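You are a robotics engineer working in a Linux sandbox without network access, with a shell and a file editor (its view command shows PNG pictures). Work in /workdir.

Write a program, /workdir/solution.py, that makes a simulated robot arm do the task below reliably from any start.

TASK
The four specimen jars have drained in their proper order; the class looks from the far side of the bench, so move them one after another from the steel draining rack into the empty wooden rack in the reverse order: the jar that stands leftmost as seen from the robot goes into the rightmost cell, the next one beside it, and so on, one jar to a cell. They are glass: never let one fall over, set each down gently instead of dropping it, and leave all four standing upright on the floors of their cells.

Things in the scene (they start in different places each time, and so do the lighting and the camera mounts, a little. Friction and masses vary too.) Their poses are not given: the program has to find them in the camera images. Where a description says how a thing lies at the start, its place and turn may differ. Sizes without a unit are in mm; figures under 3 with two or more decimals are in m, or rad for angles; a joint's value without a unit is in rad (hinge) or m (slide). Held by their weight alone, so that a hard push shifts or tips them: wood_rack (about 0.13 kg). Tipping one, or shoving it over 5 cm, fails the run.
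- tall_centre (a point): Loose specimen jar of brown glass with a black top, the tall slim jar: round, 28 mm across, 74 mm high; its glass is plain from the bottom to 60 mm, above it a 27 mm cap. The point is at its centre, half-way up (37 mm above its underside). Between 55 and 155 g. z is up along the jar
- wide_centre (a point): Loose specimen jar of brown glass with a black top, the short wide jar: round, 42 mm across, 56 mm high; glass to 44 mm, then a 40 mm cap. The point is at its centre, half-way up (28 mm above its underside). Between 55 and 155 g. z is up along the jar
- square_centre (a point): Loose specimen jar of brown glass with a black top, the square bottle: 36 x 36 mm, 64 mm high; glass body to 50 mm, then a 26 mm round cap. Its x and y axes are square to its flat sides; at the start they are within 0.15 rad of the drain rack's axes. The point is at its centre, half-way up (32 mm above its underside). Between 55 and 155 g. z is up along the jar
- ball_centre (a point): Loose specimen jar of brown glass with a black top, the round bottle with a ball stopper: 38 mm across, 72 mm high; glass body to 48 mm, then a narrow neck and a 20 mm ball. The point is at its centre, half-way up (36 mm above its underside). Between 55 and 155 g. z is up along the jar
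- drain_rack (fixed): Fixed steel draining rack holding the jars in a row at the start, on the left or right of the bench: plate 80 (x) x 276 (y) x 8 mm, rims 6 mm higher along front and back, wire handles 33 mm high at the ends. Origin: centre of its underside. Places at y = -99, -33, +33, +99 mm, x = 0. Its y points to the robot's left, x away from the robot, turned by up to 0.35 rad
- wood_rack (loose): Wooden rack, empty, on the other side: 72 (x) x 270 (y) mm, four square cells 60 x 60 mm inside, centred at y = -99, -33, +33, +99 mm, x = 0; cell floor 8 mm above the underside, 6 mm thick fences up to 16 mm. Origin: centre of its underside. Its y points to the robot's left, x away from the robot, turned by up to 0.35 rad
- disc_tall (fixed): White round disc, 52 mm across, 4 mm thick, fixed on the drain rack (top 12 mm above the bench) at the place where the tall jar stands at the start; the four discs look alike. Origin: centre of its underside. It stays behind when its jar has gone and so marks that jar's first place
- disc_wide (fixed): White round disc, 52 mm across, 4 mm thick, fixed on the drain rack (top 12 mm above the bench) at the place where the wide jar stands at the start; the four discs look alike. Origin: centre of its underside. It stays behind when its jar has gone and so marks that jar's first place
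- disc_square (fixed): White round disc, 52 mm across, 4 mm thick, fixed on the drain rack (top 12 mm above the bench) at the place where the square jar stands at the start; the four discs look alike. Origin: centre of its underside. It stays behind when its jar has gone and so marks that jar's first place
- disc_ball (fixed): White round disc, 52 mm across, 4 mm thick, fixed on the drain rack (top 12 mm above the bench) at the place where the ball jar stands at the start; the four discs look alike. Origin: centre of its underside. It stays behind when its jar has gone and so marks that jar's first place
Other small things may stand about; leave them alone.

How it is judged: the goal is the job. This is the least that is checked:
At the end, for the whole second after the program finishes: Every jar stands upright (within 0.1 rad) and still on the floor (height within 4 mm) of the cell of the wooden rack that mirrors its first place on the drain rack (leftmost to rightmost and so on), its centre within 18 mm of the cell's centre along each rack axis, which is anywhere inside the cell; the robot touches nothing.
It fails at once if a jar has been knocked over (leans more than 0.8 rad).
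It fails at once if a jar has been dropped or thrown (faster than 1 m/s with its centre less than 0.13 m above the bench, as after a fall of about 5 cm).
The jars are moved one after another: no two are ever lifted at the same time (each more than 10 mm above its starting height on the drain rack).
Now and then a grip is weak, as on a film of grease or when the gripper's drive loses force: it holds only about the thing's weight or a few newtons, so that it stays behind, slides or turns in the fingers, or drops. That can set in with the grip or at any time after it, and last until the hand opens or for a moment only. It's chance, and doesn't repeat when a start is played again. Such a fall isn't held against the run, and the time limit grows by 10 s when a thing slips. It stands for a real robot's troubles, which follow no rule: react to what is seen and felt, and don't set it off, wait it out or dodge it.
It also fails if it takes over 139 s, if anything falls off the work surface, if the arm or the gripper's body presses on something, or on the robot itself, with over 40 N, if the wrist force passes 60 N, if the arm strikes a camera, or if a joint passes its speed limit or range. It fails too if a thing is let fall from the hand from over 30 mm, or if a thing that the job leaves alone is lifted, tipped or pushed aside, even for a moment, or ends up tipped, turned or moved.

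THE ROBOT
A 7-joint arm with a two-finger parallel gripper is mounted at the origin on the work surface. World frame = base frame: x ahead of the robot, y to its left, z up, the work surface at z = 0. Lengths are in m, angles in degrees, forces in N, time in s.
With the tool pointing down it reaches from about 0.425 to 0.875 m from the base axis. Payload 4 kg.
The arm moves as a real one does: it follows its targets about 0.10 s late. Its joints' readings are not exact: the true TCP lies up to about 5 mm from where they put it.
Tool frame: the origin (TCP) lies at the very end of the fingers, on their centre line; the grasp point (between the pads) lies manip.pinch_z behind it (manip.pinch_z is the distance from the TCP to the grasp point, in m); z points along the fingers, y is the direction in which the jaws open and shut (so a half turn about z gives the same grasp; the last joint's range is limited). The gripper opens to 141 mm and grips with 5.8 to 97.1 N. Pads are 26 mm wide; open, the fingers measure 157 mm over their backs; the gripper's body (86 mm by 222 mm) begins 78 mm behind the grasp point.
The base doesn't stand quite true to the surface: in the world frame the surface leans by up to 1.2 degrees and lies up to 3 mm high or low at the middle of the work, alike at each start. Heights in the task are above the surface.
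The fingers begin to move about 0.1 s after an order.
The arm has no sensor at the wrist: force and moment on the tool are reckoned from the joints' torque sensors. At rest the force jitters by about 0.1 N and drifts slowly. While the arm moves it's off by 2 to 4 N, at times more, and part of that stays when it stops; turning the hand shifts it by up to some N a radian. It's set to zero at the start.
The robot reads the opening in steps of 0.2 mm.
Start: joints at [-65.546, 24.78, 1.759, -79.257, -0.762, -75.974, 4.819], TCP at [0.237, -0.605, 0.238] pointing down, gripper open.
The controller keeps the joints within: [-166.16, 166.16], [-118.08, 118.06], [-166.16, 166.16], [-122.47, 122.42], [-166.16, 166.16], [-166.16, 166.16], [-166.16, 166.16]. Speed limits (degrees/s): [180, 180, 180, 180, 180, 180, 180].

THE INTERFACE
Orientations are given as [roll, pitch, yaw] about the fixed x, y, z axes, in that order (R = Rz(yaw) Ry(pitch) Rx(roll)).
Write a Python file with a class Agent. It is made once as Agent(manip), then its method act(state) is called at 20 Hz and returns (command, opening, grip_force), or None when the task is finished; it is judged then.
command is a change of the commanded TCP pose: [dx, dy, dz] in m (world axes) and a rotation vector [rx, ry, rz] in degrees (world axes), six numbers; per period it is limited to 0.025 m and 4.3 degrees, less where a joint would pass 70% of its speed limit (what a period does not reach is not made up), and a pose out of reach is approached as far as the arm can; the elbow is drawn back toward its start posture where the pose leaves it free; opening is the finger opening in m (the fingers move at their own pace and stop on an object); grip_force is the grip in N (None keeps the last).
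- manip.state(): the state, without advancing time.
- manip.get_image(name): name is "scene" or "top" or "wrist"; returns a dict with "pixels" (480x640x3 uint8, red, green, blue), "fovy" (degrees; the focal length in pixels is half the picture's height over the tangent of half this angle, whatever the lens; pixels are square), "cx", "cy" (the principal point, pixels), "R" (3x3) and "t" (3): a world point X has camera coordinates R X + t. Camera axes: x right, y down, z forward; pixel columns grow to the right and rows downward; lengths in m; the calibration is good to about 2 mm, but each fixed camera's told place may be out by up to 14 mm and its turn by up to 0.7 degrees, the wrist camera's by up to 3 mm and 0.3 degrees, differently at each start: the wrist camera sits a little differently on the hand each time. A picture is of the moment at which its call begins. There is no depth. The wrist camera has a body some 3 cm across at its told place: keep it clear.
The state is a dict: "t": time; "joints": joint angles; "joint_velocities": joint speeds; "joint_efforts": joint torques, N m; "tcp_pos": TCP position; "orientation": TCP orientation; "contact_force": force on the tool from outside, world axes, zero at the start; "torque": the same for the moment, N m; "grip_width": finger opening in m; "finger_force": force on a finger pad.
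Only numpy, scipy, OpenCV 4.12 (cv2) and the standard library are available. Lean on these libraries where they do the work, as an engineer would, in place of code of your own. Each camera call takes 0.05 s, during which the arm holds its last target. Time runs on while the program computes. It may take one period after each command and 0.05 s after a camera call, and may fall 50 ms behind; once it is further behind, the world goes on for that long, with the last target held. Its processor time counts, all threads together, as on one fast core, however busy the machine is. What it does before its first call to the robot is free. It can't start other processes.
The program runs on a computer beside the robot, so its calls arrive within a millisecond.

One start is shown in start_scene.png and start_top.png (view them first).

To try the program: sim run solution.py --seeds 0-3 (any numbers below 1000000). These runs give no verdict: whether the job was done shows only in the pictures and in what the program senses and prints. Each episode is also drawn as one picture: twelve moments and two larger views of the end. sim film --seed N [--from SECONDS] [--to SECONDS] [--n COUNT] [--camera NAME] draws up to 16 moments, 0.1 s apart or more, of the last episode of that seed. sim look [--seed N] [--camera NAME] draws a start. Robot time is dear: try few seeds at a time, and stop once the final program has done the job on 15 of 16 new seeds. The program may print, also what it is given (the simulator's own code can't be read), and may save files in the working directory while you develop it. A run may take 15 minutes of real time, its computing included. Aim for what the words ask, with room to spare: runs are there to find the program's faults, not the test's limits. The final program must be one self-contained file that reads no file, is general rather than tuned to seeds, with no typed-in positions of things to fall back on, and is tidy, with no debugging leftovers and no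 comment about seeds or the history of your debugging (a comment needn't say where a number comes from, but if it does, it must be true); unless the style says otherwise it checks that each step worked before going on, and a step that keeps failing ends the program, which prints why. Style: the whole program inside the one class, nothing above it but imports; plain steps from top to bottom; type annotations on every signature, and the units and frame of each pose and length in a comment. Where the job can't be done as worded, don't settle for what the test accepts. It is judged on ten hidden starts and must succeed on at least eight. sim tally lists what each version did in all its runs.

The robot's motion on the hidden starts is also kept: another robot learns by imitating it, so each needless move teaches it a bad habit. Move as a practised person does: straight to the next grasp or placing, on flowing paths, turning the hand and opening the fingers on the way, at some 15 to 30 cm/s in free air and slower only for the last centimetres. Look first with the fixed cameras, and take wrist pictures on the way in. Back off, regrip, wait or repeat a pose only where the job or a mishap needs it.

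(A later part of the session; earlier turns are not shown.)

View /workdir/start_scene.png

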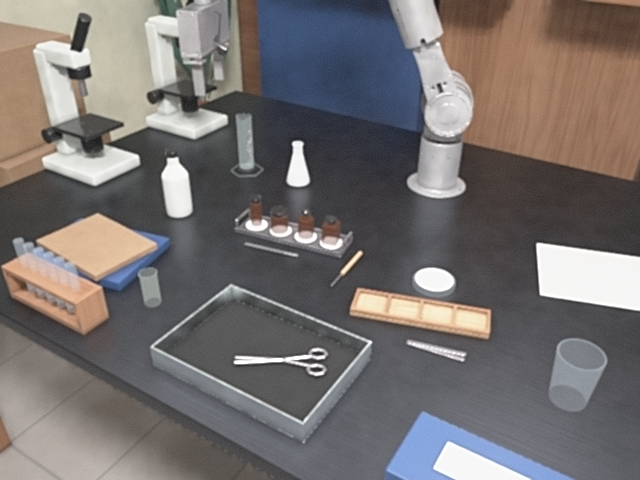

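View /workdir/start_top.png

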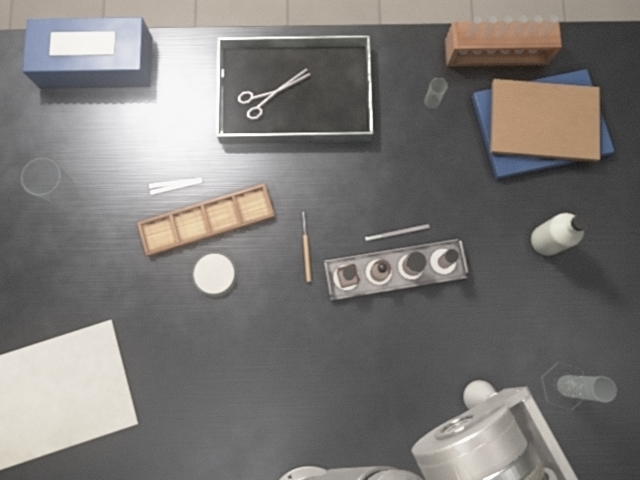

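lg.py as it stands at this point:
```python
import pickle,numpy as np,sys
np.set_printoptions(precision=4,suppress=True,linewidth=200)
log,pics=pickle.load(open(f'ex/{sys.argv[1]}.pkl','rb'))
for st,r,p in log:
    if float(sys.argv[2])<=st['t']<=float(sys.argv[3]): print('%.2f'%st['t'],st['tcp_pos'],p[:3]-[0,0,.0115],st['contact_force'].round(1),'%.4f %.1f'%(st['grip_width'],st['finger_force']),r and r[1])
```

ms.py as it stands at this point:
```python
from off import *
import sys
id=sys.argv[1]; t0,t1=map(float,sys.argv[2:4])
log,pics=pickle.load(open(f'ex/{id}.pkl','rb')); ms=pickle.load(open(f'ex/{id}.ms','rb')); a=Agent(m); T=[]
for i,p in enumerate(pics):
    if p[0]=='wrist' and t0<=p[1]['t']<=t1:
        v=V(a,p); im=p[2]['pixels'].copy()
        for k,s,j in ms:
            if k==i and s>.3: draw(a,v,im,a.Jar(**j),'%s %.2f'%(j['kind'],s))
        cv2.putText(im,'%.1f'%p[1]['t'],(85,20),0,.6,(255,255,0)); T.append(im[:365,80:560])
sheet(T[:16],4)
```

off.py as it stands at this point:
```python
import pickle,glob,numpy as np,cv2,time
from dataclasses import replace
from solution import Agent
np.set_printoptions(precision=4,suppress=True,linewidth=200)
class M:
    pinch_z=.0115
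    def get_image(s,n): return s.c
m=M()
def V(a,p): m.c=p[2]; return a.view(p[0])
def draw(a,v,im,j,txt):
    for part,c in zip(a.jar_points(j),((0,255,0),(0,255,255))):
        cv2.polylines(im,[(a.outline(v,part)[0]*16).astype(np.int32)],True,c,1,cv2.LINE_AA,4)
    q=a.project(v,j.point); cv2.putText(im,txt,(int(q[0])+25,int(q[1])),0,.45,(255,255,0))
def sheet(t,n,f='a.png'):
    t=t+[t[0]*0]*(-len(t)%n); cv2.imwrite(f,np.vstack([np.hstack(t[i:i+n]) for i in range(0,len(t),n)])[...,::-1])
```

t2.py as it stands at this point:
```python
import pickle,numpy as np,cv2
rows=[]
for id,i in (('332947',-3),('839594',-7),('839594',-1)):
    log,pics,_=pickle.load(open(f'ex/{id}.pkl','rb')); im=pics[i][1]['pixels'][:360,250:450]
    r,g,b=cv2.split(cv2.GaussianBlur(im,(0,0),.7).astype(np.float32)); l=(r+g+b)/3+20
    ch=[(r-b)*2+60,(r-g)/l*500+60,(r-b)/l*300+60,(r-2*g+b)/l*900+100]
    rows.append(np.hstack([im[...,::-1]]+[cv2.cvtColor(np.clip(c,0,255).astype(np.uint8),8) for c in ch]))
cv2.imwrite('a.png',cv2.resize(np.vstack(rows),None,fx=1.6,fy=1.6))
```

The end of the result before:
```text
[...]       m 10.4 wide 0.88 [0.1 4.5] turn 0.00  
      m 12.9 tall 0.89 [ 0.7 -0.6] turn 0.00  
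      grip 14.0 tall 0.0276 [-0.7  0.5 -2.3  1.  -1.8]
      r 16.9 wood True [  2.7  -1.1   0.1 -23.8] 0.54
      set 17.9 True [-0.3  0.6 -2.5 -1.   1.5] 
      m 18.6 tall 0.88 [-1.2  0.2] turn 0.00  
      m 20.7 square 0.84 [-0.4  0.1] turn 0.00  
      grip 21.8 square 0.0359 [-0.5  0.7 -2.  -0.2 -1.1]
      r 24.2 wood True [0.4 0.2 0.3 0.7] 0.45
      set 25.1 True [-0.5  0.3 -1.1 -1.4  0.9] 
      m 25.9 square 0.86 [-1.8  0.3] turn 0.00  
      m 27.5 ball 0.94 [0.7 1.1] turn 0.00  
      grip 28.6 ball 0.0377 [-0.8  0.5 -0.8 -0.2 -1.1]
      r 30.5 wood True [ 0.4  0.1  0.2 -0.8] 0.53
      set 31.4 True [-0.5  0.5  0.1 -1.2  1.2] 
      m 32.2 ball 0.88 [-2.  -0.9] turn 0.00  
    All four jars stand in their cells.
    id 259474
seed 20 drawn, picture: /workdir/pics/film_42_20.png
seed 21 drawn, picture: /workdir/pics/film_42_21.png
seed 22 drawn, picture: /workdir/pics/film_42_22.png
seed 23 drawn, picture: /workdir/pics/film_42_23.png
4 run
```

```bash
cd /workdir; python3 lg.py 259474 5.3 6.2;  python3 lg.py 259474 8.8 10.2; python3 ms.py 259474 3 19; sim film --seed 23 --from 5.4 --to 10.2 --n 16 --camera wrist
```

View /workdir/a.png

```text
5.32 [0.6361 0.3122 0.0328] [0.634  0.3191 0.0332] [-0.2  0.5 -0.8] 0.0681 0.0 0.0
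5.37 [0.6364 0.3092 0.0328] [0.634  0.3191 0.0332] [-0.  -1.6 -0.6] 0.0649 0.0 0.0
5.42 [0.6348 0.309  0.0324] [0.634  0.3191 0.0332] [-2.2 -2.3 -1.9] 0.0592 0.0 0.0
5.47 [0.6339 0.3114 0.0322] [0.634  0.3191 0.0332] [-1.  -1.4 -1.3] 0.0525 0.0 0.0
5.52 [0.6329 0.3144 0.0321] [0.634  0.3191 0.0332] [-1.3 -1.4 -1.1] 0.0457 0.0 0.0
5.57 [0.6323 0.3176 0.0321] [0.634  0.3191 0.0332] [-1.7  0.4 -1.6] 0.0416 15.0 0.0
5.62 [0.6318 0.3194 0.0321] [0.634  0.3191 0.0333] [-0.9  0.4 -1.7] 0.0416 15.0 0.0
5.67 [0.6314 0.3206 0.0322] [0.634  0.3191 0.034 ] [-1.1  0.5 -1.7] 0.0416 15.0 0.0
5.72 [0.6313 0.3213 0.0325] [0.634  0.3191 0.0359] [-1.   0.2 -2.1] 0.0416 15.0 0.0
5.77 [0.6315 0.3215 0.0331] [0.634  0.3191 0.0393] [-1.8  0.4 -1.3] 0.0416 15.0 0.0
5.82 [0.6326 0.3215 0.0338] [0.634  0.3191 0.0443] [-0.9  1.2 -2.7] 0.0416 15.0 0.0
5.87 [0.6337 0.3204 0.0349] [0.634  0.3191 0.0509] [-1.1  1.3 -3. ] 0.0416 15.0 0.0
5.92 [0.6345 0.3188 0.0373] [0.634  0.3191 0.059 ] [-0.8  1.4 -4.4] 0.0416 15.0 0.0
5.97 [0.6351 0.3163 0.0425] [0.634  0.3191 0.0683] [-1.8  0.1 -3.3] 0.0416 15.0 0.0
6.02 [0.6359 0.3134 0.0501] [0.634  0.3191 0.0782] [-1.6 -1.  -2.6] 0.0416 15.0 0.0
6.07 [0.6371 0.3103 0.0594] [0.634  0.3191 0.0882] [-1.2 -3.3 -2.8] 0.0416 15.0 0.0
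6.12 [0.6376 0.3087 0.0697] [0.634  0.3191 0.0981] [-0.4 -3.9 -1.2] 0.0416 15.0 0.0
6.17 [0.6377 0.3098 0.0799] [0.634  0.3191 0.1073] [-1.3 -1.6 -3.1] 0.0416 15.0 0.0
8.82 [ 0.5752 -0.2962  0.134 ] [ 0.5764 -0.3201  0.1335] [-1.3 -0.6 -2.5] 0.0414 15.0 0.0
8.87 [ 0.5744 -0.3077  0.134 ] [ 0.5759 -0.3252  0.1328] [-1.1 -1.4 -2.1] 0.0414 15.0 0.0
8.92 [ 0.573  -0.3169  0.1339] [ 0.5757 -0.3283  0.131 ] [-1.1 -3.  -1. ] 0.0414 15.0 0.0
8.97 [ 0.5724 -0.3236  0.1331] [ 0.5755 -0.3299  0.1255] [-2.1 -3.1 -2.1] 0.0414 15.0 0.0
9.02 [ 0.5725 -0.3273  0.1313] [ 0.5753 -0.3298  0.1164] [-0.2 -2.5 -0.5] 0.0414 15.0 0.0
9.12 [ 0.5729 -0.3286  0.1247] [ 0.575  -0.3293  0.1085] [-1. -1. -2.] 0.0414 15.0 0.0
9.17 [ 0.5747 -0.3285  0.1209] [ 0.5745 -0.3288  0.0996] [-1.6 -0.2 -0.2] 0.0414 15.0 0.0
9.22 [ 0.5774 -0.3289  0.1134] [ 0.5742 -0.3285  0.09  ] [ 2.2 -2.8 -1.5] 0.0414 15.0 0.0
9.27 [ 0.5774 -0.3281  0.1046] [ 0.5742 -0.3285  0.0804] [-0.5 -0.  -1.2] 0.0414 15.0 0.0
9.32 [ 0.5768 -0.3271  0.0951] [ 0.5742 -0.3285  0.0714] [-0.8 -1.1 -0.9] 0.0414 15.0 0.0
9.37 [ 0.5764 -0.3266  0.0855] [ 0.5742 -0.3285  0.0636] [-0.7 -0.7 -1. ] 0.0414 15.0 0.0
9.42 [ 0.5761 -0.3263  0.0761] [ 0.5742 -0.3285  0.0571] [-0.6 -2.  -1.4] 0.0414 15.0 0.0
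9.47 [ 0.5759 -0.326   0.0675] [ 0.5742 -0.3285  0.0523] [-0.9  0.4 -2.2] 0.0414 15.0 0.0
9.52 [ 0.5755 -0.3261  0.0599] [ 0.5742 -0.3285  0.0489] [-1.4 -0.3 -2.2] 0.0414 15.0 0.0
9.57 [ 0.5751 -0.3263  0.0538] [ 0.5742 -0.3285  0.0466] [-1.  -1.2 -2. ] 0.0414 15.0 0.0
9.62 [ 0.5746 -0.3264  0.0507] [ 0.5742 -0.3285  0.0515] [-0.5  0.  15. ] 0.0414 15.0 0.0
9.67 [ 0.5747 -0.3264  0.0505] [ 0.5742 -0.3285  0.0523] [-5.8  2.  26.6] 0.0414 15.0 0.068
9.72 [ 0.5747 -0.3264  0.0505] [ 0.5742 -0.3285  0.0531] [-6.4  1.3 25. ] 0.0414 15.0 0.068
9.77 [ 0.5747 -0.3264  0.0505] [ 0.5742 -0.3285  0.0539] [-4.6  1.1 21.5] 0.0414 15.0 0.068
9.82 [ 0.5748 -0.3263  0.0488] [ 0.5742 -0.3285  0.0539] [-1.3 -1.2 -2.9] 0.0446 0.0 0.068
9.87 [ 0.5748 -0.3272  0.0495] [ 0.5742 -0.3285  0.054 ] [-1.5 -1.2  2.1] 0.0503 0.0 0.068
9.92 [ 0.5741 -0.3281  0.0489] [ 0.5742 -0.3285  0.0546] [-1.3 -3.2 -1.2] 0.0570 0.0 0.068
9.97 [ 0.5728 -0.3272  0.0491] [ 0.5742 -0.3285  0.0562] [-1.  -0.7 -0.7] 0.0635 0.0 0.068
10.02 [ 0.572  -0.3267  0.0491] [ 0.5742 -0.3285  0.0589] [ 0.2 -0.7 -2. ] 0.0664 0.0 0.068
10.07 [ 0.5715 -0.3265  0.0495] [ 0.5742 -0.3285  0.0629] [ 0.6 -0.  -2.8] 0.0675 0.0 0.068
10.12 [ 0.5714 -0.3266  0.0514] [ 0.5742 -0.3285  0.0682] [-0.  -0.1 -2. ] 0.0679 0.0 0.068
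10.17 [ 0.5714 -0.3268  0.0547] [ 0.5742 -0.3285  0.0744] [ 0.6 -0.2 -1.9] 0.0679 0.0 0.068
picture: /workdir/pics/part_5_23.png
```

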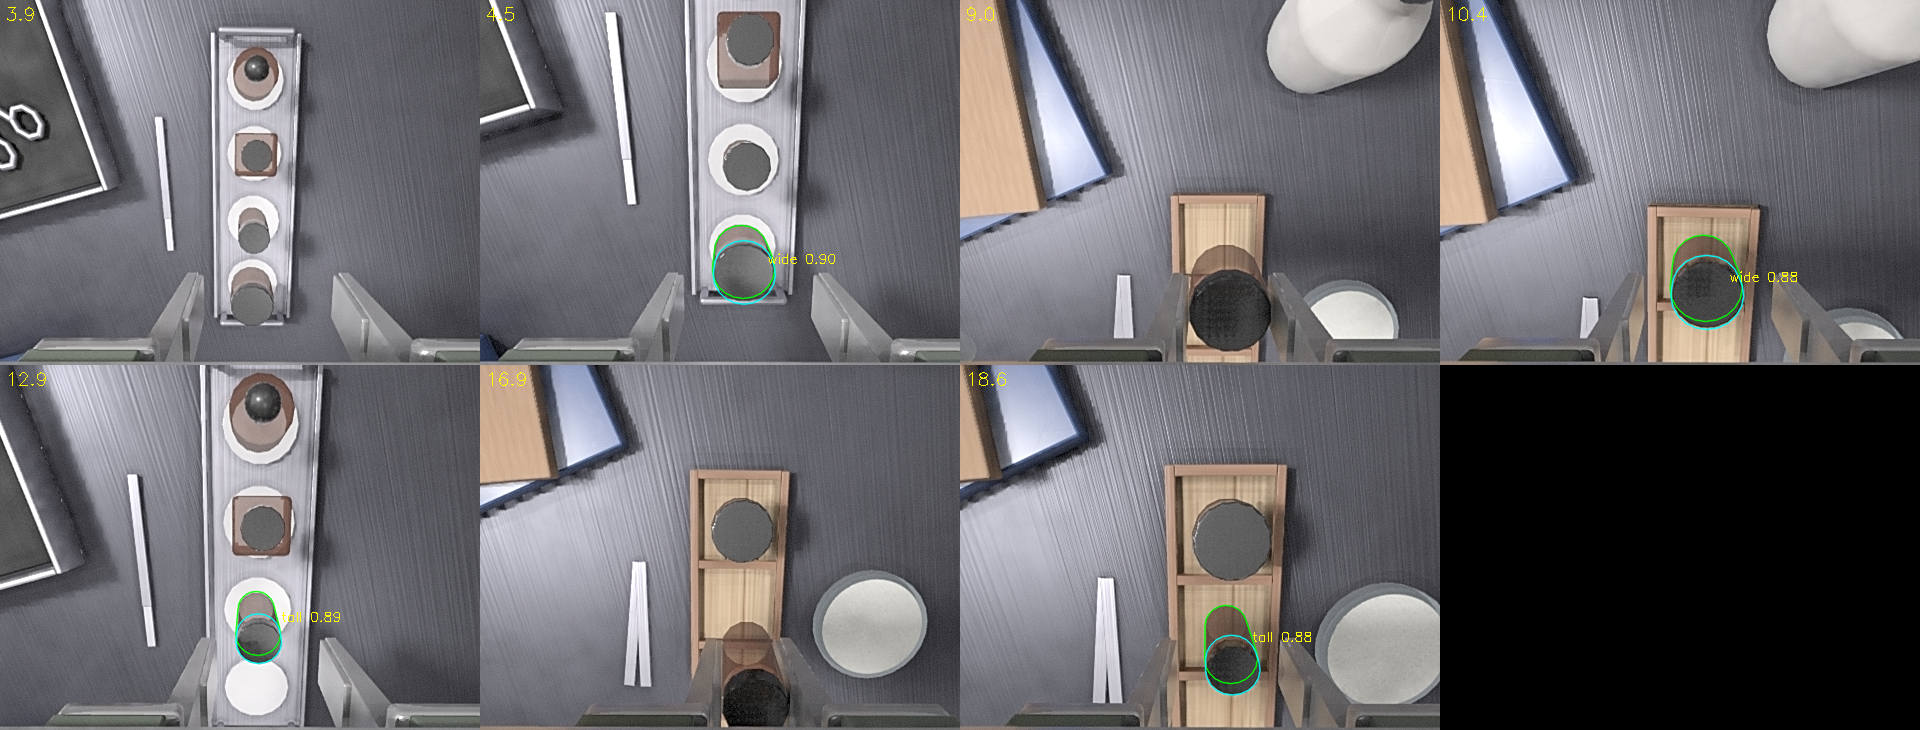

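```bash
cd /workdir; python3 -c "
import pickle,numpy as np
np.set_printoptions(precision=2,suppress=True,linewidth=220)
log,_=pickle.load(open('ex/259474.pkl','rb')); c=np.zeros(3)
for i,(s,r,p) in enumerate(log[:-1]):
    c+=r[0][:3]
    if 3.8<s['t']<7.2: print('%.2f'%s['t'],'err',(s['tcp_pos']+[0,0,.0115]-log[i-3][2][:3])*1e3,'trim',(c+log[0][2][:3]-p[:3])*1e3,s['joints'],s['orientation'],r[0][3:],'%.1f %.4f'%(s['finger_force'],s['grip_width']))
print([(round(s['t'],2),round(s['finger_force'],1)) for s,_,_ in log if 5.6<s['t']<9.7 and abs(s['finger_force']-15)>.15])
"
```

View /workdir/pics/part_5_23.png

```text
3.82 err [-1.21 -2.67 -1.66] trim [ 0.1   0.14 -5.52] [ 13.16  23.05  17.2  -84.42  -7.29 -74.09 134.84] [ 179.87   -0.61 -103.71] [-0.01  0.   -0.48] 0.0 0.0681
3.87 err [-1.73 -2.22 -1.97] trim [ 0.1   0.14 -5.52] [ 14.2   24.33  17.17 -83.45  -7.61 -73.9  136.26] [ 179.82   -0.63 -104.15] [-0.01  0.   -0.6 ] 0.0 0.0681
3.92 err [-1.86 -2.19 -2.29] trim [ 0.1   0.14 -5.52] [ 15.22  25.67  17.06 -82.56  -7.95 -73.52 137.65] [ 179.81   -0.65 -104.62] [-0.   0.  -0.4] 0.0 0.0681
4.02 err [  0.62  10.14 -12.93] trim [ 0.1   0.14 -5.52] [ 16.84  28.13  17.17 -81.42  -8.49 -72.27 139.83] [ 179.68   -0.46 -105.07] [-0.    0.   -0.09] 0.0 0.0681
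4.07 err [-3.81  3.62 -5.9 ] trim [ 0.1   0.14 -5.52] [ 17.73  29.07  16.88 -80.98  -8.74 -71.9  140.62] [ 179.68   -0.64 -105.21] [-0.    0.    0.04] 0.0 0.0681
4.12 err [-4.57  1.26 -1.86] trim [ 0.1   0.14 -5.52] [ 18.55  30.1   16.51 -80.83  -8.96 -70.78 141.36] [ 179.9    -0.51 -105.38] [-0.    0.    0.13] 0.0 0.0681
4.17 err [-5.28  2.64 -2.24] trim [ 0.1   0.14 -5.52] [ 19.06  30.98  16.48 -80.81  -9.08 -69.97 141.86] [ 179.79   -0.43 -105.37] [-0.    0.    0.15] 0.0 0.0681
4.22 err [-4.6   3.23 -1.5 ] trim [ 0.1   0.14 -5.52] [ 19.63  31.75  16.24 -80.81  -9.19 -69.12 142.18] [ 179.84   -0.37 -105.28] [-0.    0.    0.11] 0.0 0.0681
4.27 err [-3.2   3.67 -0.13] trim [ 0.48  0.14 -5.52] [ 20.13  32.39  15.98 -80.84  -9.29 -68.28 142.37] [ 179.96   -0.28 -105.14] [0.   0.   0.05] 0.0 0.0681
4.32 err [-2.44  3.64  0.63] trim [ 0.77  0.14 -5.52] [ 20.51  32.92  15.74 -80.99  -9.3  -67.54 142.46] [ 179.97   -0.22 -105.03] [-0.    0.    0.01] 0.0 0.0681
4.37 err [-1.77  2.45  0.77] trim [ 0.98  0.14 -5.52] [ 20.77  33.35  15.44 -81.17  -9.31 -66.94 142.48] [ 179.96   -0.26 -105.01] [0. 0. 0.] 0.0 0.0681
4.42 err [-0.87  1.06  0.64] trim [ 1.08  0.14 -5.52] [ 20.95  33.7   15.13 -81.33  -9.31 -66.45 142.48] [ 179.98   -0.33 -105.07] [0. 0. 0.] 0.0 0.0681
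4.47 err [ 0.15 -0.14  0.42] trim [ 1.06  0.14 -5.52] [ 21.08  33.97  14.82 -81.47  -9.31 -66.01 142.46] [-179.96   -0.39 -105.15] [ 0.03 -0.01 -0.01] 0.0 0.0681
4.52 err [ 1.3  -1.47  0.01] trim [ 0.91  0.31 -5.52] [ 21.16  34.21  14.52 -81.62  -9.29 -65.56 142.38] [-179.89   -0.41 -105.22] [ 0.03 -0.   -0.  ] 0.0 0.0681
4.62 err [ 2.05 -4.97 -5.71] trim [ 0.66  0.89 -5.52] [ 21.14  34.71  14.07 -82.07  -9.14 -64.69 142.27] [ 179.97   -0.48 -105.5 ] [ 0.04 -0.01  0.02] 0.0 0.0681
4.67 err [ 3.02 -7.79 -3.71] trim [ 0.29  1.81 -5.52] [ 21.25  35.02  13.63 -82.3   -9.11 -64.19 142.26] [-179.98   -0.62 -105.73] [ 0.05 -0.01  0.04] 0.0 0.0681
4.72 err [ 3.95 -9.59 -1.5 ] trim [-0.18  2.95 -5.52] [ 21.39  35.51  13.24 -82.59  -9.11 -63.39 142.23] [-179.94   -0.67 -105.81] [ 0.05 -0.01  0.04] 0.0 0.0681
4.77 err [ 3.11 -7.97 -2.21] trim [-0.56  2.95 -5.52] [ 21.7   36.07  13.04 -82.86  -9.08 -62.51 142.25] [-179.98   -0.59 -105.68] [ 0.05 -0.01  0.03] 0.0 0.0681
4.82 err [ 1.5  -4.75 -2.5 ] trim [-0.74  2.95 -5.52] [ 22.05  36.64  12.92 -83.14  -9.01 -61.57 142.31] [ 179.95   -0.43 -105.47] [ 0.03 -0.01  0.02] 0.0 0.0681
4.87 err [-0.15 -0.94 -2.52] trim [-0.73  2.95 -5.52] [ 22.33  37.16  12.89 -83.47  -8.96 -60.62 142.32] [ 179.87   -0.22 -105.19] [ 0.01 -0.01 -0.01] 0.0 0.0681
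4.92 err [-1.29  2.63 -2.36] trim [-0.58  2.63 -5.52] [ 22.66  37.61  12.74 -83.81  -8.88 -59.68 142.3 ] [ 179.87   -0.03 -104.96] [-0.   -0.01 -0.02] 0.0 0.0681
4.97 err [-2.23  4.75 -1.91] trim [-0.31  2.06 -5.52] [ 23.01  38.01  12.47 -84.08  -8.83 -58.94 142.3 ] [ 179.89    0.01 -104.82] [-0.   -0.01 -0.04] 0.0 0.0681
5.02 err [-3.37  5.94 -1.44] trim [ 0.09  1.35 -5.52] [ 23.32  38.33  12.19 -84.28  -8.76 -58.43 142.28] [ 179.87   -0.04 -104.71] [ 0.   -0.01 -0.05] 0.0 0.0681
5.07 err [-3.79  6.18 -1.01] trim [ 0.54  0.61 -5.52] [ 23.47  38.58  11.98 -84.42  -8.64 -58.04 142.2 ] [ 179.83   -0.02 -104.69] [-0.   -0.01 -0.05] 0.0 0.0681
5.12 err [-2.84  4.3  -0.54] trim [ 0.87  0.09 -5.52] [ 23.51  38.75  11.7  -84.48  -8.58 -57.78 142.11] [ 179.88   -0.07 -104.81] [ 0.   -0.01 -0.04] 0.0 0.0681
5.17 err [-1.7   1.97 -0.12] trim [ 1.08 -0.15 -5.52] [ 23.5   38.85  11.44 -84.49  -8.48 -57.64 142.01] [ 179.92   -0.11 -104.97] [ 0.01 -0.01 -0.02] 0.0 0.0681
5.22 err [-0.45 -0.54 -0.  ] trim [ 1.08 -0.15 -5.52] [ 23.43  38.89  11.22 -84.49  -8.37 -57.56 141.9 ] [ 179.95   -0.12 -105.17] [0. 0. 0.] 0.0 0.0681
5.27 err [ 0.73 -3.41 -0.2 ] trim [ 1.08 -0.15 -5.52] [ 23.31  38.91  11.02 -84.49  -8.25 -57.52 141.8 ] [ 179.95   -0.13 -105.41] [0. 0. 0.] 0.0 0.0681
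5.32 err [ 2.1  -6.9  -0.41] trim [ 1.08 -0.15 -5.52] [ 23.32  38.93  10.64 -84.49  -8.13 -57.46 141.71] [-179.96   -0.23 -105.66] [0. 0. 0.] 0.0 0.0681
5.37 err [ 2.42 -9.91 -0.39] trim [ 1.08 -0.15 -5.52] [ 23.38  38.94  10.32 -84.48  -8.05 -57.56 141.64] [-179.95   -0.42 -105.83] [0. 0. 0.] 0.0 0.0649
5.42 err [  0.81 -10.09  -0.72] trim [ 1.08 -0.15 -5.52] [ 23.5   38.96  10.19 -84.5   -7.92 -57.72 141.55] [ 179.9    -0.56 -105.79] [0. 0. 0.] 0.0 0.0592
5.47 err [-0.05 -7.72 -0.99] trim [ 1.08 -0.15 -5.52] [ 23.65  38.98  10.17 -84.48  -7.78 -57.66 141.46] [ 179.84   -0.44 -105.64] [0. 0. 0.] 0.0 0.0525
5.52 err [-1.05 -4.69 -1.04] trim [ 1.08 -0.15 -5.52] [ 23.8   39.    10.23 -84.43  -7.66 -57.64 141.37] [ 179.77   -0.32 -105.42] [0. 0. 0.] 0.0 0.0457
5.57 err [-1.72 -1.51 -1.02] trim [ 1.08 -0.15 -5.52] [ 23.99  39.02  10.23 -84.37  -7.52 -57.57 141.3 ] [ 179.75   -0.16 -105.24] [0. 0. 0.] 15.0 0.0416
5.62 err [-2.14  0.31 -1.02] trim [ 1.33 -0.19 -5.39] [ 24.23  39.05  10.08 -84.32  -7.42 -57.52 141.22] [ 179.79   -0.12 -105.09] [ 0.   -0.02 -0.01] 15.0 0.0416
5.67 err [-2.53  1.45 -0.94] trim [ 1.63 -0.36 -5.28] [ 24.45  39.07   9.92 -84.27  -7.32 -57.52 141.13] [ 179.81   -0.12 -104.99] [ 0.   -0.02 -0.02] 15.0 0.0416
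5.72 err [-2.64  2.13 -0.69] trim [ 1.94 -0.62 -5.2 ] [ 24.62  39.08   9.75 -84.2   -7.22 -57.53 141.06] [ 179.83   -0.12 -104.93] [ 0.01 -0.02 -0.03] 15.0 0.0416
5.77 err [-2.45  2.4  -0.22] trim [ 2.23 -0.91 -5.17] [ 24.75  39.08   9.59 -84.12  -7.12 -57.58 140.98] [ 179.86   -0.12 -104.91] [ 0.01 -0.01 -0.03] 15.0 0.0416
5.82 err [-1.42  2.33 -0.28] trim [ 2.4  -1.19 -5.17] [ 24.79  39.09   9.45 -84.    -7.   -57.58 140.89] [ 179.91   -0.04 -104.97] [ 0.   -0.01 -0.02] 15.0 0.0416
5.87 err [-0.27  1.21 -1.06] trim [ 2.43 -1.33 -5.17] [ 24.77  39.08   9.3  -83.84  -6.89 -57.72 140.79] [ 179.93   -0.05 -105.08] [ 0.   -0.01 -0.02] 15.0 0.0416
5.92 err [ 0.54 -0.36 -2.01] trim [ 2.36 -1.29 -5.17] [ 24.7   38.97   9.18 -83.67  -6.75 -58.01 140.69] [ 179.9    -0.06 -105.23] [ 0.   -0.01 -0.  ] 15.0 0.0416
5.97 err [ 1.09 -2.82 -1.78] trim [ 2.22 -0.96 -5.17] [ 24.59  38.68   9.08 -83.42  -6.6  -58.64 140.58] [ 179.84   -0.14 -105.42] [ 0.01 -0.02  0.01] 15.0 0.0416
6.02 err [ 1.94 -5.69 -0.86] trim [ 1.99 -0.28 -5.17] [ 24.43  38.24   8.99 -83.08  -6.46 -59.48 140.47] [ 179.81   -0.22 -105.64] [ 0.01 -0.02  0.03] 15.0 0.0416
6.07 err [ 3.16 -8.82  0.31] trim [ 1.6   0.77 -5.17] [ 24.46  37.73   8.68 -82.67  -6.34 -60.39 140.37] [ 179.95   -0.37 -105.85] [ 0.03 -0.01  0.05] 15.0 0.0416
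6.12 err [  3.6  -10.46   1.37] trim [ 1.17  1.97 -5.17] [ 24.5   37.15   8.51 -82.19  -6.21 -61.43 140.28] [-179.98   -0.46 -105.97] [ 0.04 -0.01  0.06] 15.0 0.0416
6.17 err [ 3.71 -9.35  1.75] trim [ 0.72  3.09 -5.17] [ 24.58  36.6    8.49 -81.67  -6.05 -62.39 140.2 ] [-179.93   -0.38 -105.94] [ 0.03 -0.    0.05] 15.0 0.0416
6.22 err [ 3.04 -6.98  1.86] trim [ 0.36  3.92 -5.17] [ 24.68  36.07   8.59 -81.13  -5.89 -63.38 140.12] [-179.94   -0.27 -105.81] [ 0.02 -0.    0.04] 15.0 0.0414
6.27 err [ 1.97 -3.65  1.66] trim [ 0.12  4.35 -5.17] [ 24.78  35.58   8.77 -80.58  -5.75 -64.35 140.04] [-179.99   -0.12 -105.6 ] [ 0.01 -0.    0.03] 15.0 0.0414
6.32 err [ 1.11 -0.57  1.29] trim [-0.01  4.42 -5.17] [ 24.99  35.14   8.8  -80.07  -5.6  -65.18 139.94] [-179.96    0.01 -105.38] [0.   0.   0.03] 15.0 0.0414
6.37 err [0.19 1.94 0.98] trim [-0.03  4.42 -5.17] [ 25.18  34.72   8.79 -79.67  -5.46 -65.88 139.81] [-179.92    0.11 -105.16] [-0.01  0.01  0.03] 15.0 0.0414
6.42 err [-0.65  4.56  0.65] trim [ 0.05  4.42 -5.17] [ 25.35  34.33   8.74 -79.45  -5.32 -66.33 139.59] [-179.83    0.24 -104.89] [-0.02  0.02  0.02] 15.0 0.0414
6.47 err [-1.63  6.29  0.4 ] trim [ 0.25  4.42 -5.17] [ 25.3   33.94   8.69 -79.43  -5.11 -66.67 139.24] [-179.87    0.36 -104.71] [-0.03  0.02  0.03] 15.0 0.0414
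6.52 err [-1.02  5.83  1.09] trim [ 0.38  4.42 -5.17] [ 25.05  33.54   8.5  -79.52  -4.95 -66.93 138.74] [-179.84    0.36 -104.67] [-0.    0.    0.08] 15.0 0.0414
6.57 err [0.31 4.56 1.79] trim [ 0.38  4.42 -5.17] [ 24.64  33.1    8.23 -79.92  -4.82 -66.87 138.09] [-179.72    0.37 -104.68] [0.   0.   0.09] 15.0 0.0414
6.62 err [-0.11  2.46  1.66] trim [ 0.38  4.42 -5.17] [ 24.08  32.61   7.91 -80.65  -4.61 -66.77 137.25] [-179.82    0.21 -104.68] [0.  0.  0.1] 15.0 0.0414
6.67 err [-0.13  0.99  1.41] trim [ 0.38  4.42 -5.34] [ 23.41  32.09   7.57 -81.56  -4.38 -66.46 136.24] [-179.87    0.13 -104.67] [0.  0.  0.1] 15.0 0.0414
6.72 err [0.05 0.18 1.38] trim [ 0.38  4.42 -5.51] [ 22.67  31.51   7.21 -82.53  -4.14 -66.07 135.11] [-179.88    0.08 -104.62] [0.  0.  0.1] 15.0 0.0414
6.77 err [ 0.31 -0.24  1.39] trim [ 0.38  4.42 -5.67] [ 21.87  30.93   6.85 -83.51  -3.9  -65.66 133.91] [-179.88    0.06 -104.55] [ 0.  -0.   0.1] 15.0 0.0414
6.82 err [ 0.6  -0.87  1.32] trim [ 0.38  4.42 -5.83] [ 21.02  30.36   6.5  -84.47  -3.65 -65.24 132.65] [-179.88    0.06 -104.49] [0.  0.  0.1] 15.0 0.0414
6.87 err [ 0.94 -1.88  1.21] trim [ 0.38  4.42 -5.98] [ 20.12  29.81   6.15 -85.4   -3.42 -64.85 131.36] [-179.88    0.05 -104.45] [ 0.  -0.   0.1] 15.0 0.0414
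6.92 err [ 1.36 -3.28  1.09] trim [ 0.38  4.42 -6.11] [ 19.17  29.29   5.81 -86.29  -3.19 -64.47 130.04] [-179.89    0.04 -104.44] [0.  0.  0.1] 15.0 0.0414
6.97 err [ 1.87 -5.07  0.97] trim [ 0.38  4.42 -6.22] [ 18.18  28.8    5.45 -87.12  -2.97 -64.11 128.71] [-179.88    0.03 -104.46] [0.  0.  0.1] 15.0 0.0414
7.02 err [ 1.99 -6.53  0.93] trim [ 0.38  4.42 -6.34] [ 17.3   28.32   5.02 -87.92  -2.79 -63.79 127.41] [-179.86   -0.04 -104.45] [-0.   0.   0.1] 15.0 0.0414
7.07 err [ 1.19 -6.44  0.86] trim [ 0.38  4.42 -6.44] [ 16.42  27.88   4.73 -88.66  -2.58 -63.58 126.11] [-179.95   -0.09 -104.35] [0.  0.  0.1] 15.0 0.0414
7.12 err [ 0.08 -5.68  0.67] trim [ 0.38  4.42 -6.52] [ 15.56  27.46   4.45 -89.36  -2.34 -63.41 124.74] [ 179.91   -0.11 -104.17] [0.  0.  0.1] 15.0 0.0414
7.17 err [-0.11 -5.36  0.53] trim [ 0.38  4.42 -6.58] [ 14.67  27.06   4.14 -90.02  -2.14 -63.13 123.33] [ 179.9   -0.1 -104. ] [0.  0.  0.1] 15.0 0.0414
[]
```

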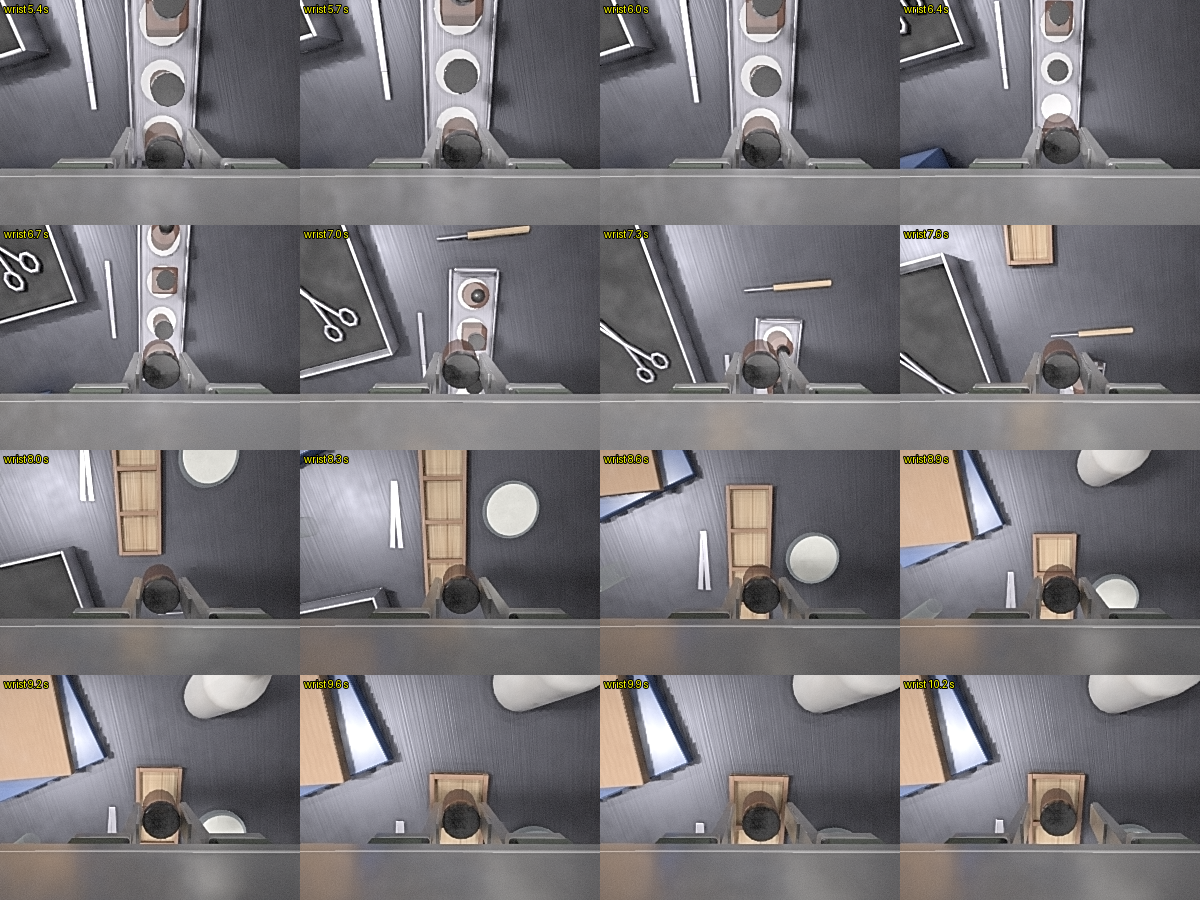

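```bash
cd /workdir; cat > t8.py <<'E'
from off import *
import os
for f in sorted(glob.glob('ex/*.ms')):
    log,pics=pickle.load(open(f[:-2]+'pkl','rb')); ms=pickle.load(open(f,'rb')); a=Agent(m)
    for i,p in enumerate(pics[:-3]):
        if p[0]=='wrist' and p[1]['finger_force']>3:
            j=a.Jar(**[x for x in ms if x[0]<i][-1][2]); a.state=p[1]; h=a.hand(); v=V(a,p)
            if j.lying: continue
            t=time.time()
            R=[a.match(v,replace(j,point=h[:3]-[0,0,d],heading=h[3]+np.pi/2),.005,2.0) for d in np.arange(-.004,.033,.004)]
            t=time.time()-t
            k=int(np.argmax([r[0] for r in R]))
            L=[x for x in log if p[1]['t']<x[0]['t']]; n=next(n for n,x in enumerate(L) if x[1][1]>0); early=(L[n][0]['tcp_pos'][2]+.0115-(p[3]['wood'][2]+.041))*1e3
            ff=[x[0]['finger_force'] for x in log if p[1]['t']-1.4<x[0]['t']<L[n][0]['t']]
            print(f[3:9],'%5.1f %6s'%(p[1]['t'],j.kind),'slide',4*k-4,'off',((R[k][1].point-h[:3])[:2]*1e3).round(),np.round([r[0] for r in R],2),'contact %.0f'%early,'minF %.1f'%min(ff),'%.3f'%t)
E
python3 t8.py; cat > sway.py <<'E'
import pickle,sys,numpy as np
for id in sys.argv[1:]:
    log,_=pickle.load(open(f'ex/{id}.pkl','rb')); P=np.array([p for _,_,p in log]); out=[]
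    E=np.array([s['tcp_pos'][:2]-p[:2] for s,_,p in log])*1e3
    for i in range(1,len(log)-1):
        if (log[i][1][1]==0)!=(log[i-1][1][1]==0): out.append(np.linalg.norm(E[i-6:i+9],axis=1).max().round(1))
    print(id,*out)
E
python3 sway.py 116191 960767 708898 259474 482676 332947 021752
```

```text
021752   6.0   wide slide 4 off [-2.  0.] [0.63 0.66 0.7  0.68 0.64 0.58 0.57 0.52 0.48 0.41] contact 1 minF 15.0 0.007
021752  14.1   ball slide 4 off [-3.  1.] [0.65 0.73 0.76 0.73 0.68 0.62 0.47 0.33 0.24 0.21] contact 1 minF 15.0 0.009
021752  46.1 square slide -4 off [-2. -2.] [0.2  0.18 0.17 0.14 0.11 0.11 0.11 0.12 0.12 0.14] contact -2 minF 14.9 0.008
116191   5.9   ball slide 4 off [-1.  1.] [0.72 0.78 0.78 0.71 0.64 0.62 0.57 0.47 0.33 0.24] contact -1 minF 15.0 0.009
116191  11.9   wide slide 0 off [-1. -0.] [0.68 0.71 0.71 0.62 0.57 0.55 0.51 0.48 0.42 0.4 ] contact -1 minF 15.0 0.008
116191  18.9   tall slide 0 off [-1.  1.] [0.59 0.59 0.57 0.57 0.56 0.54 0.53 0.51 0.37 0.33] contact -1 minF 15.0 0.007
116191  26.6 square slide -4 off [-1. -1.] [0.7  0.68 0.65 0.6  0.57 0.55 0.54 0.51 0.48 0.34] contact -4 minF 15.0 0.008
259474   9.0   wide slide 16 off [-0.  4.] [0.65 0.66 0.72 0.75 0.8  0.81 0.78 0.68 0.54 0.44] contact 12 minF 15.0 0.008
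259474  16.9   tall slide -4 off [-1.  0.] [0.62 0.61 0.61 0.58 0.58 0.54 0.53 0.47 0.37 0.34] contact -2 minF 15.0 0.007
259474  24.2 square slide -4 off [-1. -1.] [0.71 0.69 0.67 0.64 0.56 0.55 0.53 0.52 0.46 0.3 ] contact -2 minF 15.0 0.008
259474  30.5   ball slide 0 off [-1. -1.] [0.78 0.81 0.79 0.74 0.67 0.62 0.56 0.5  0.45 0.39] contact -1 minF 15.0 0.008
332947   5.7   ball slide 0 off [1. 2.] [0.73 0.75 0.72 0.67 0.66 0.5  0.34 0.25 0.17 0.16] contact 0 minF 15.0 0.008
332947  11.5 square slide 4 off [-0.  2.] [0.69 0.7  0.7  0.65 0.54 0.49 0.44 0.41 0.28 0.24] contact -4 minF 15.0 0.008
332947  18.2   wide slide -4 off [0. 0.] [0.72 0.7  0.66 0.65 0.6  0.57 0.5  0.41 0.35 0.31] contact -9 minF 15.0 0.007
332947  26.1   tall slide -4 off [-0. -1.] [0.59 0.58 0.55 0.52 0.5  0.49 0.5  0.48 0.37 0.31] contact -10 minF 15.0 0.007
354159  23.5 square slide 24 off [ 1. -5.] [0.25 0.32 0.51 0.57 0.53 0.63 0.73 0.74 0.68 0.63] contact 6 minF 15.0 0.009
354159  64.4   ball slide -4 off [1. 5.] [0.24 0.19 0.15 0.13 0.11 0.06 0.06 0.07 0.09 0.1 ] contact 5 minF 14.8 0.008
354159  72.0   tall slide -4 off [ 1. -1.] [0.59 0.58 0.58 0.58 0.55 0.55 0.55 0.51 0.4  0.36] contact -12 minF 15.0 0.007
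354159  99.9   wide slide 8 off [ 1. -3.] [0.62 0.68 0.74 0.78 0.71 0.6  0.59 0.53 0.52 0.5 ] contact -0 minF 15.0 0.006
482676   9.1   wide slide 8 off [-1.  3.] [0.68 0.71 0.75 0.75 0.71 0.7  0.63 0.51 0.45 0.44] contact 5 minF 15.0 0.008
482676  20.4 square slide 0 off [-1.  3.] [0.66 0.68 0.67 0.64 0.59 0.56 0.58 0.45 0.32 0.29] contact -1 minF 15.0 0.008
482676  28.4   tall slide -4 off [-2. -1.] [0.59 0.59 0.57 0.56 0.56 0.56 0.56 0.49 0.38 0.39] contact -5 minF 15.0 0.008
482676  35.8   ball slide 0 off [-2.  0.] [0.74 0.79 0.76 0.71 0.67 0.62 0.55 0.42 0.3  0.27] contact -7 minF 15.0 0.009
570252  27.5   tall slide -4 off [-1.  0.] [0.61 0.59 0.57 0.55 0.56 0.55 0.55 0.52 0.39 0.31] contact 1 minF 15.0 0.008
570252  35.6   wide slide 0 off [-1.  0.] [0.69 0.71 0.64 0.6  0.56 0.55 0.52 0.46 0.38 0.35] contact -3 minF 15.0 0.007
570252  64.4 square slide 0 off [-1.  1.] [0.65 0.66 0.63 0.56 0.52 0.5  0.48 0.4  0.3  0.26] contact -2 minF 14.8 0.008
570252  71.3   ball slide 4 off [-1.  0.] [0.71 0.78 0.78 0.75 0.66 0.57 0.51 0.45 0.38 0.28] contact -1 minF 15.0 0.008
708898   6.6 square slide 4 off [-1.  1.] [0.63 0.69 0.72 0.7  0.66 0.62 0.53 0.52 0.46 0.36] contact 1 minF 15.0 0.008
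708898  14.3   tall slide -4 off [-1. -0.] [0.61 0.59 0.6  0.6  0.59 0.58 0.54 0.54 0.43 0.41] contact -4 minF 15.0 0.007
708898  22.1   wide slide 0 off [-1.  1.] [0.71 0.73 0.71 0.7  0.71 0.65 0.58 0.52 0.43 0.43] contact -3 minF 15.0 0.007
708898  30.7   ball slide 0 off [-2.  2.] [0.74 0.74 0.71 0.66 0.61 0.51 0.43 0.36 0.37 0.37] contact -4 minF 15.0 0.008
960767   8.9   ball slide 4 off [0. 4.] [0.68 0.73 0.74 0.73 0.68 0.52 0.33 0.27 0.22 0.17] contact 2 minF 15.0 0.009
960767  17.2   wide slide 0 off [-1.  0.] [0.71 0.73 0.72 0.71 0.66 0.63 0.57 0.56 0.54 0.47] contact -1 minF 15.0 0.007
960767  24.5 square slide -4 off [-2. -2.] [0.69 0.69 0.69 0.64 0.6  0.52 0.48 0.48 0.48 0.44] contact -1 minF 14.9 0.008
960767  30.9   tall slide 0 off [-1. -1.] [0.62 0.62 0.59 0.57 0.56 0.55 0.54 0.57 0.57 0.57] contact -2 minF 15.0 0.008
116191 2.7 2.7 0.7 3.5 0.8 3.0 2.6 2.5
960767 3.6 1.7 4.9 1.3 5.2 2.3 4.6 2.5
708898 3.2 2.5 1.5 2.2 1.5 2.5 2.6 2.5
259474 10.2 3.4 6.3 2.4 5.7 2.2 4.4 2.2
482676 2.6 0.6 6.0 2.0 2.0 1.3 2.5 1.2 2.8 1.7
332947 2.9 2.5 2.8 1.2 1.9 0.8 1.9 1.7
021752 6.1 3.1 1.0 2.1 2.1 3.1 3.4 36.6 1.3 2.3 8.5 13.6 0.1 3.3
```

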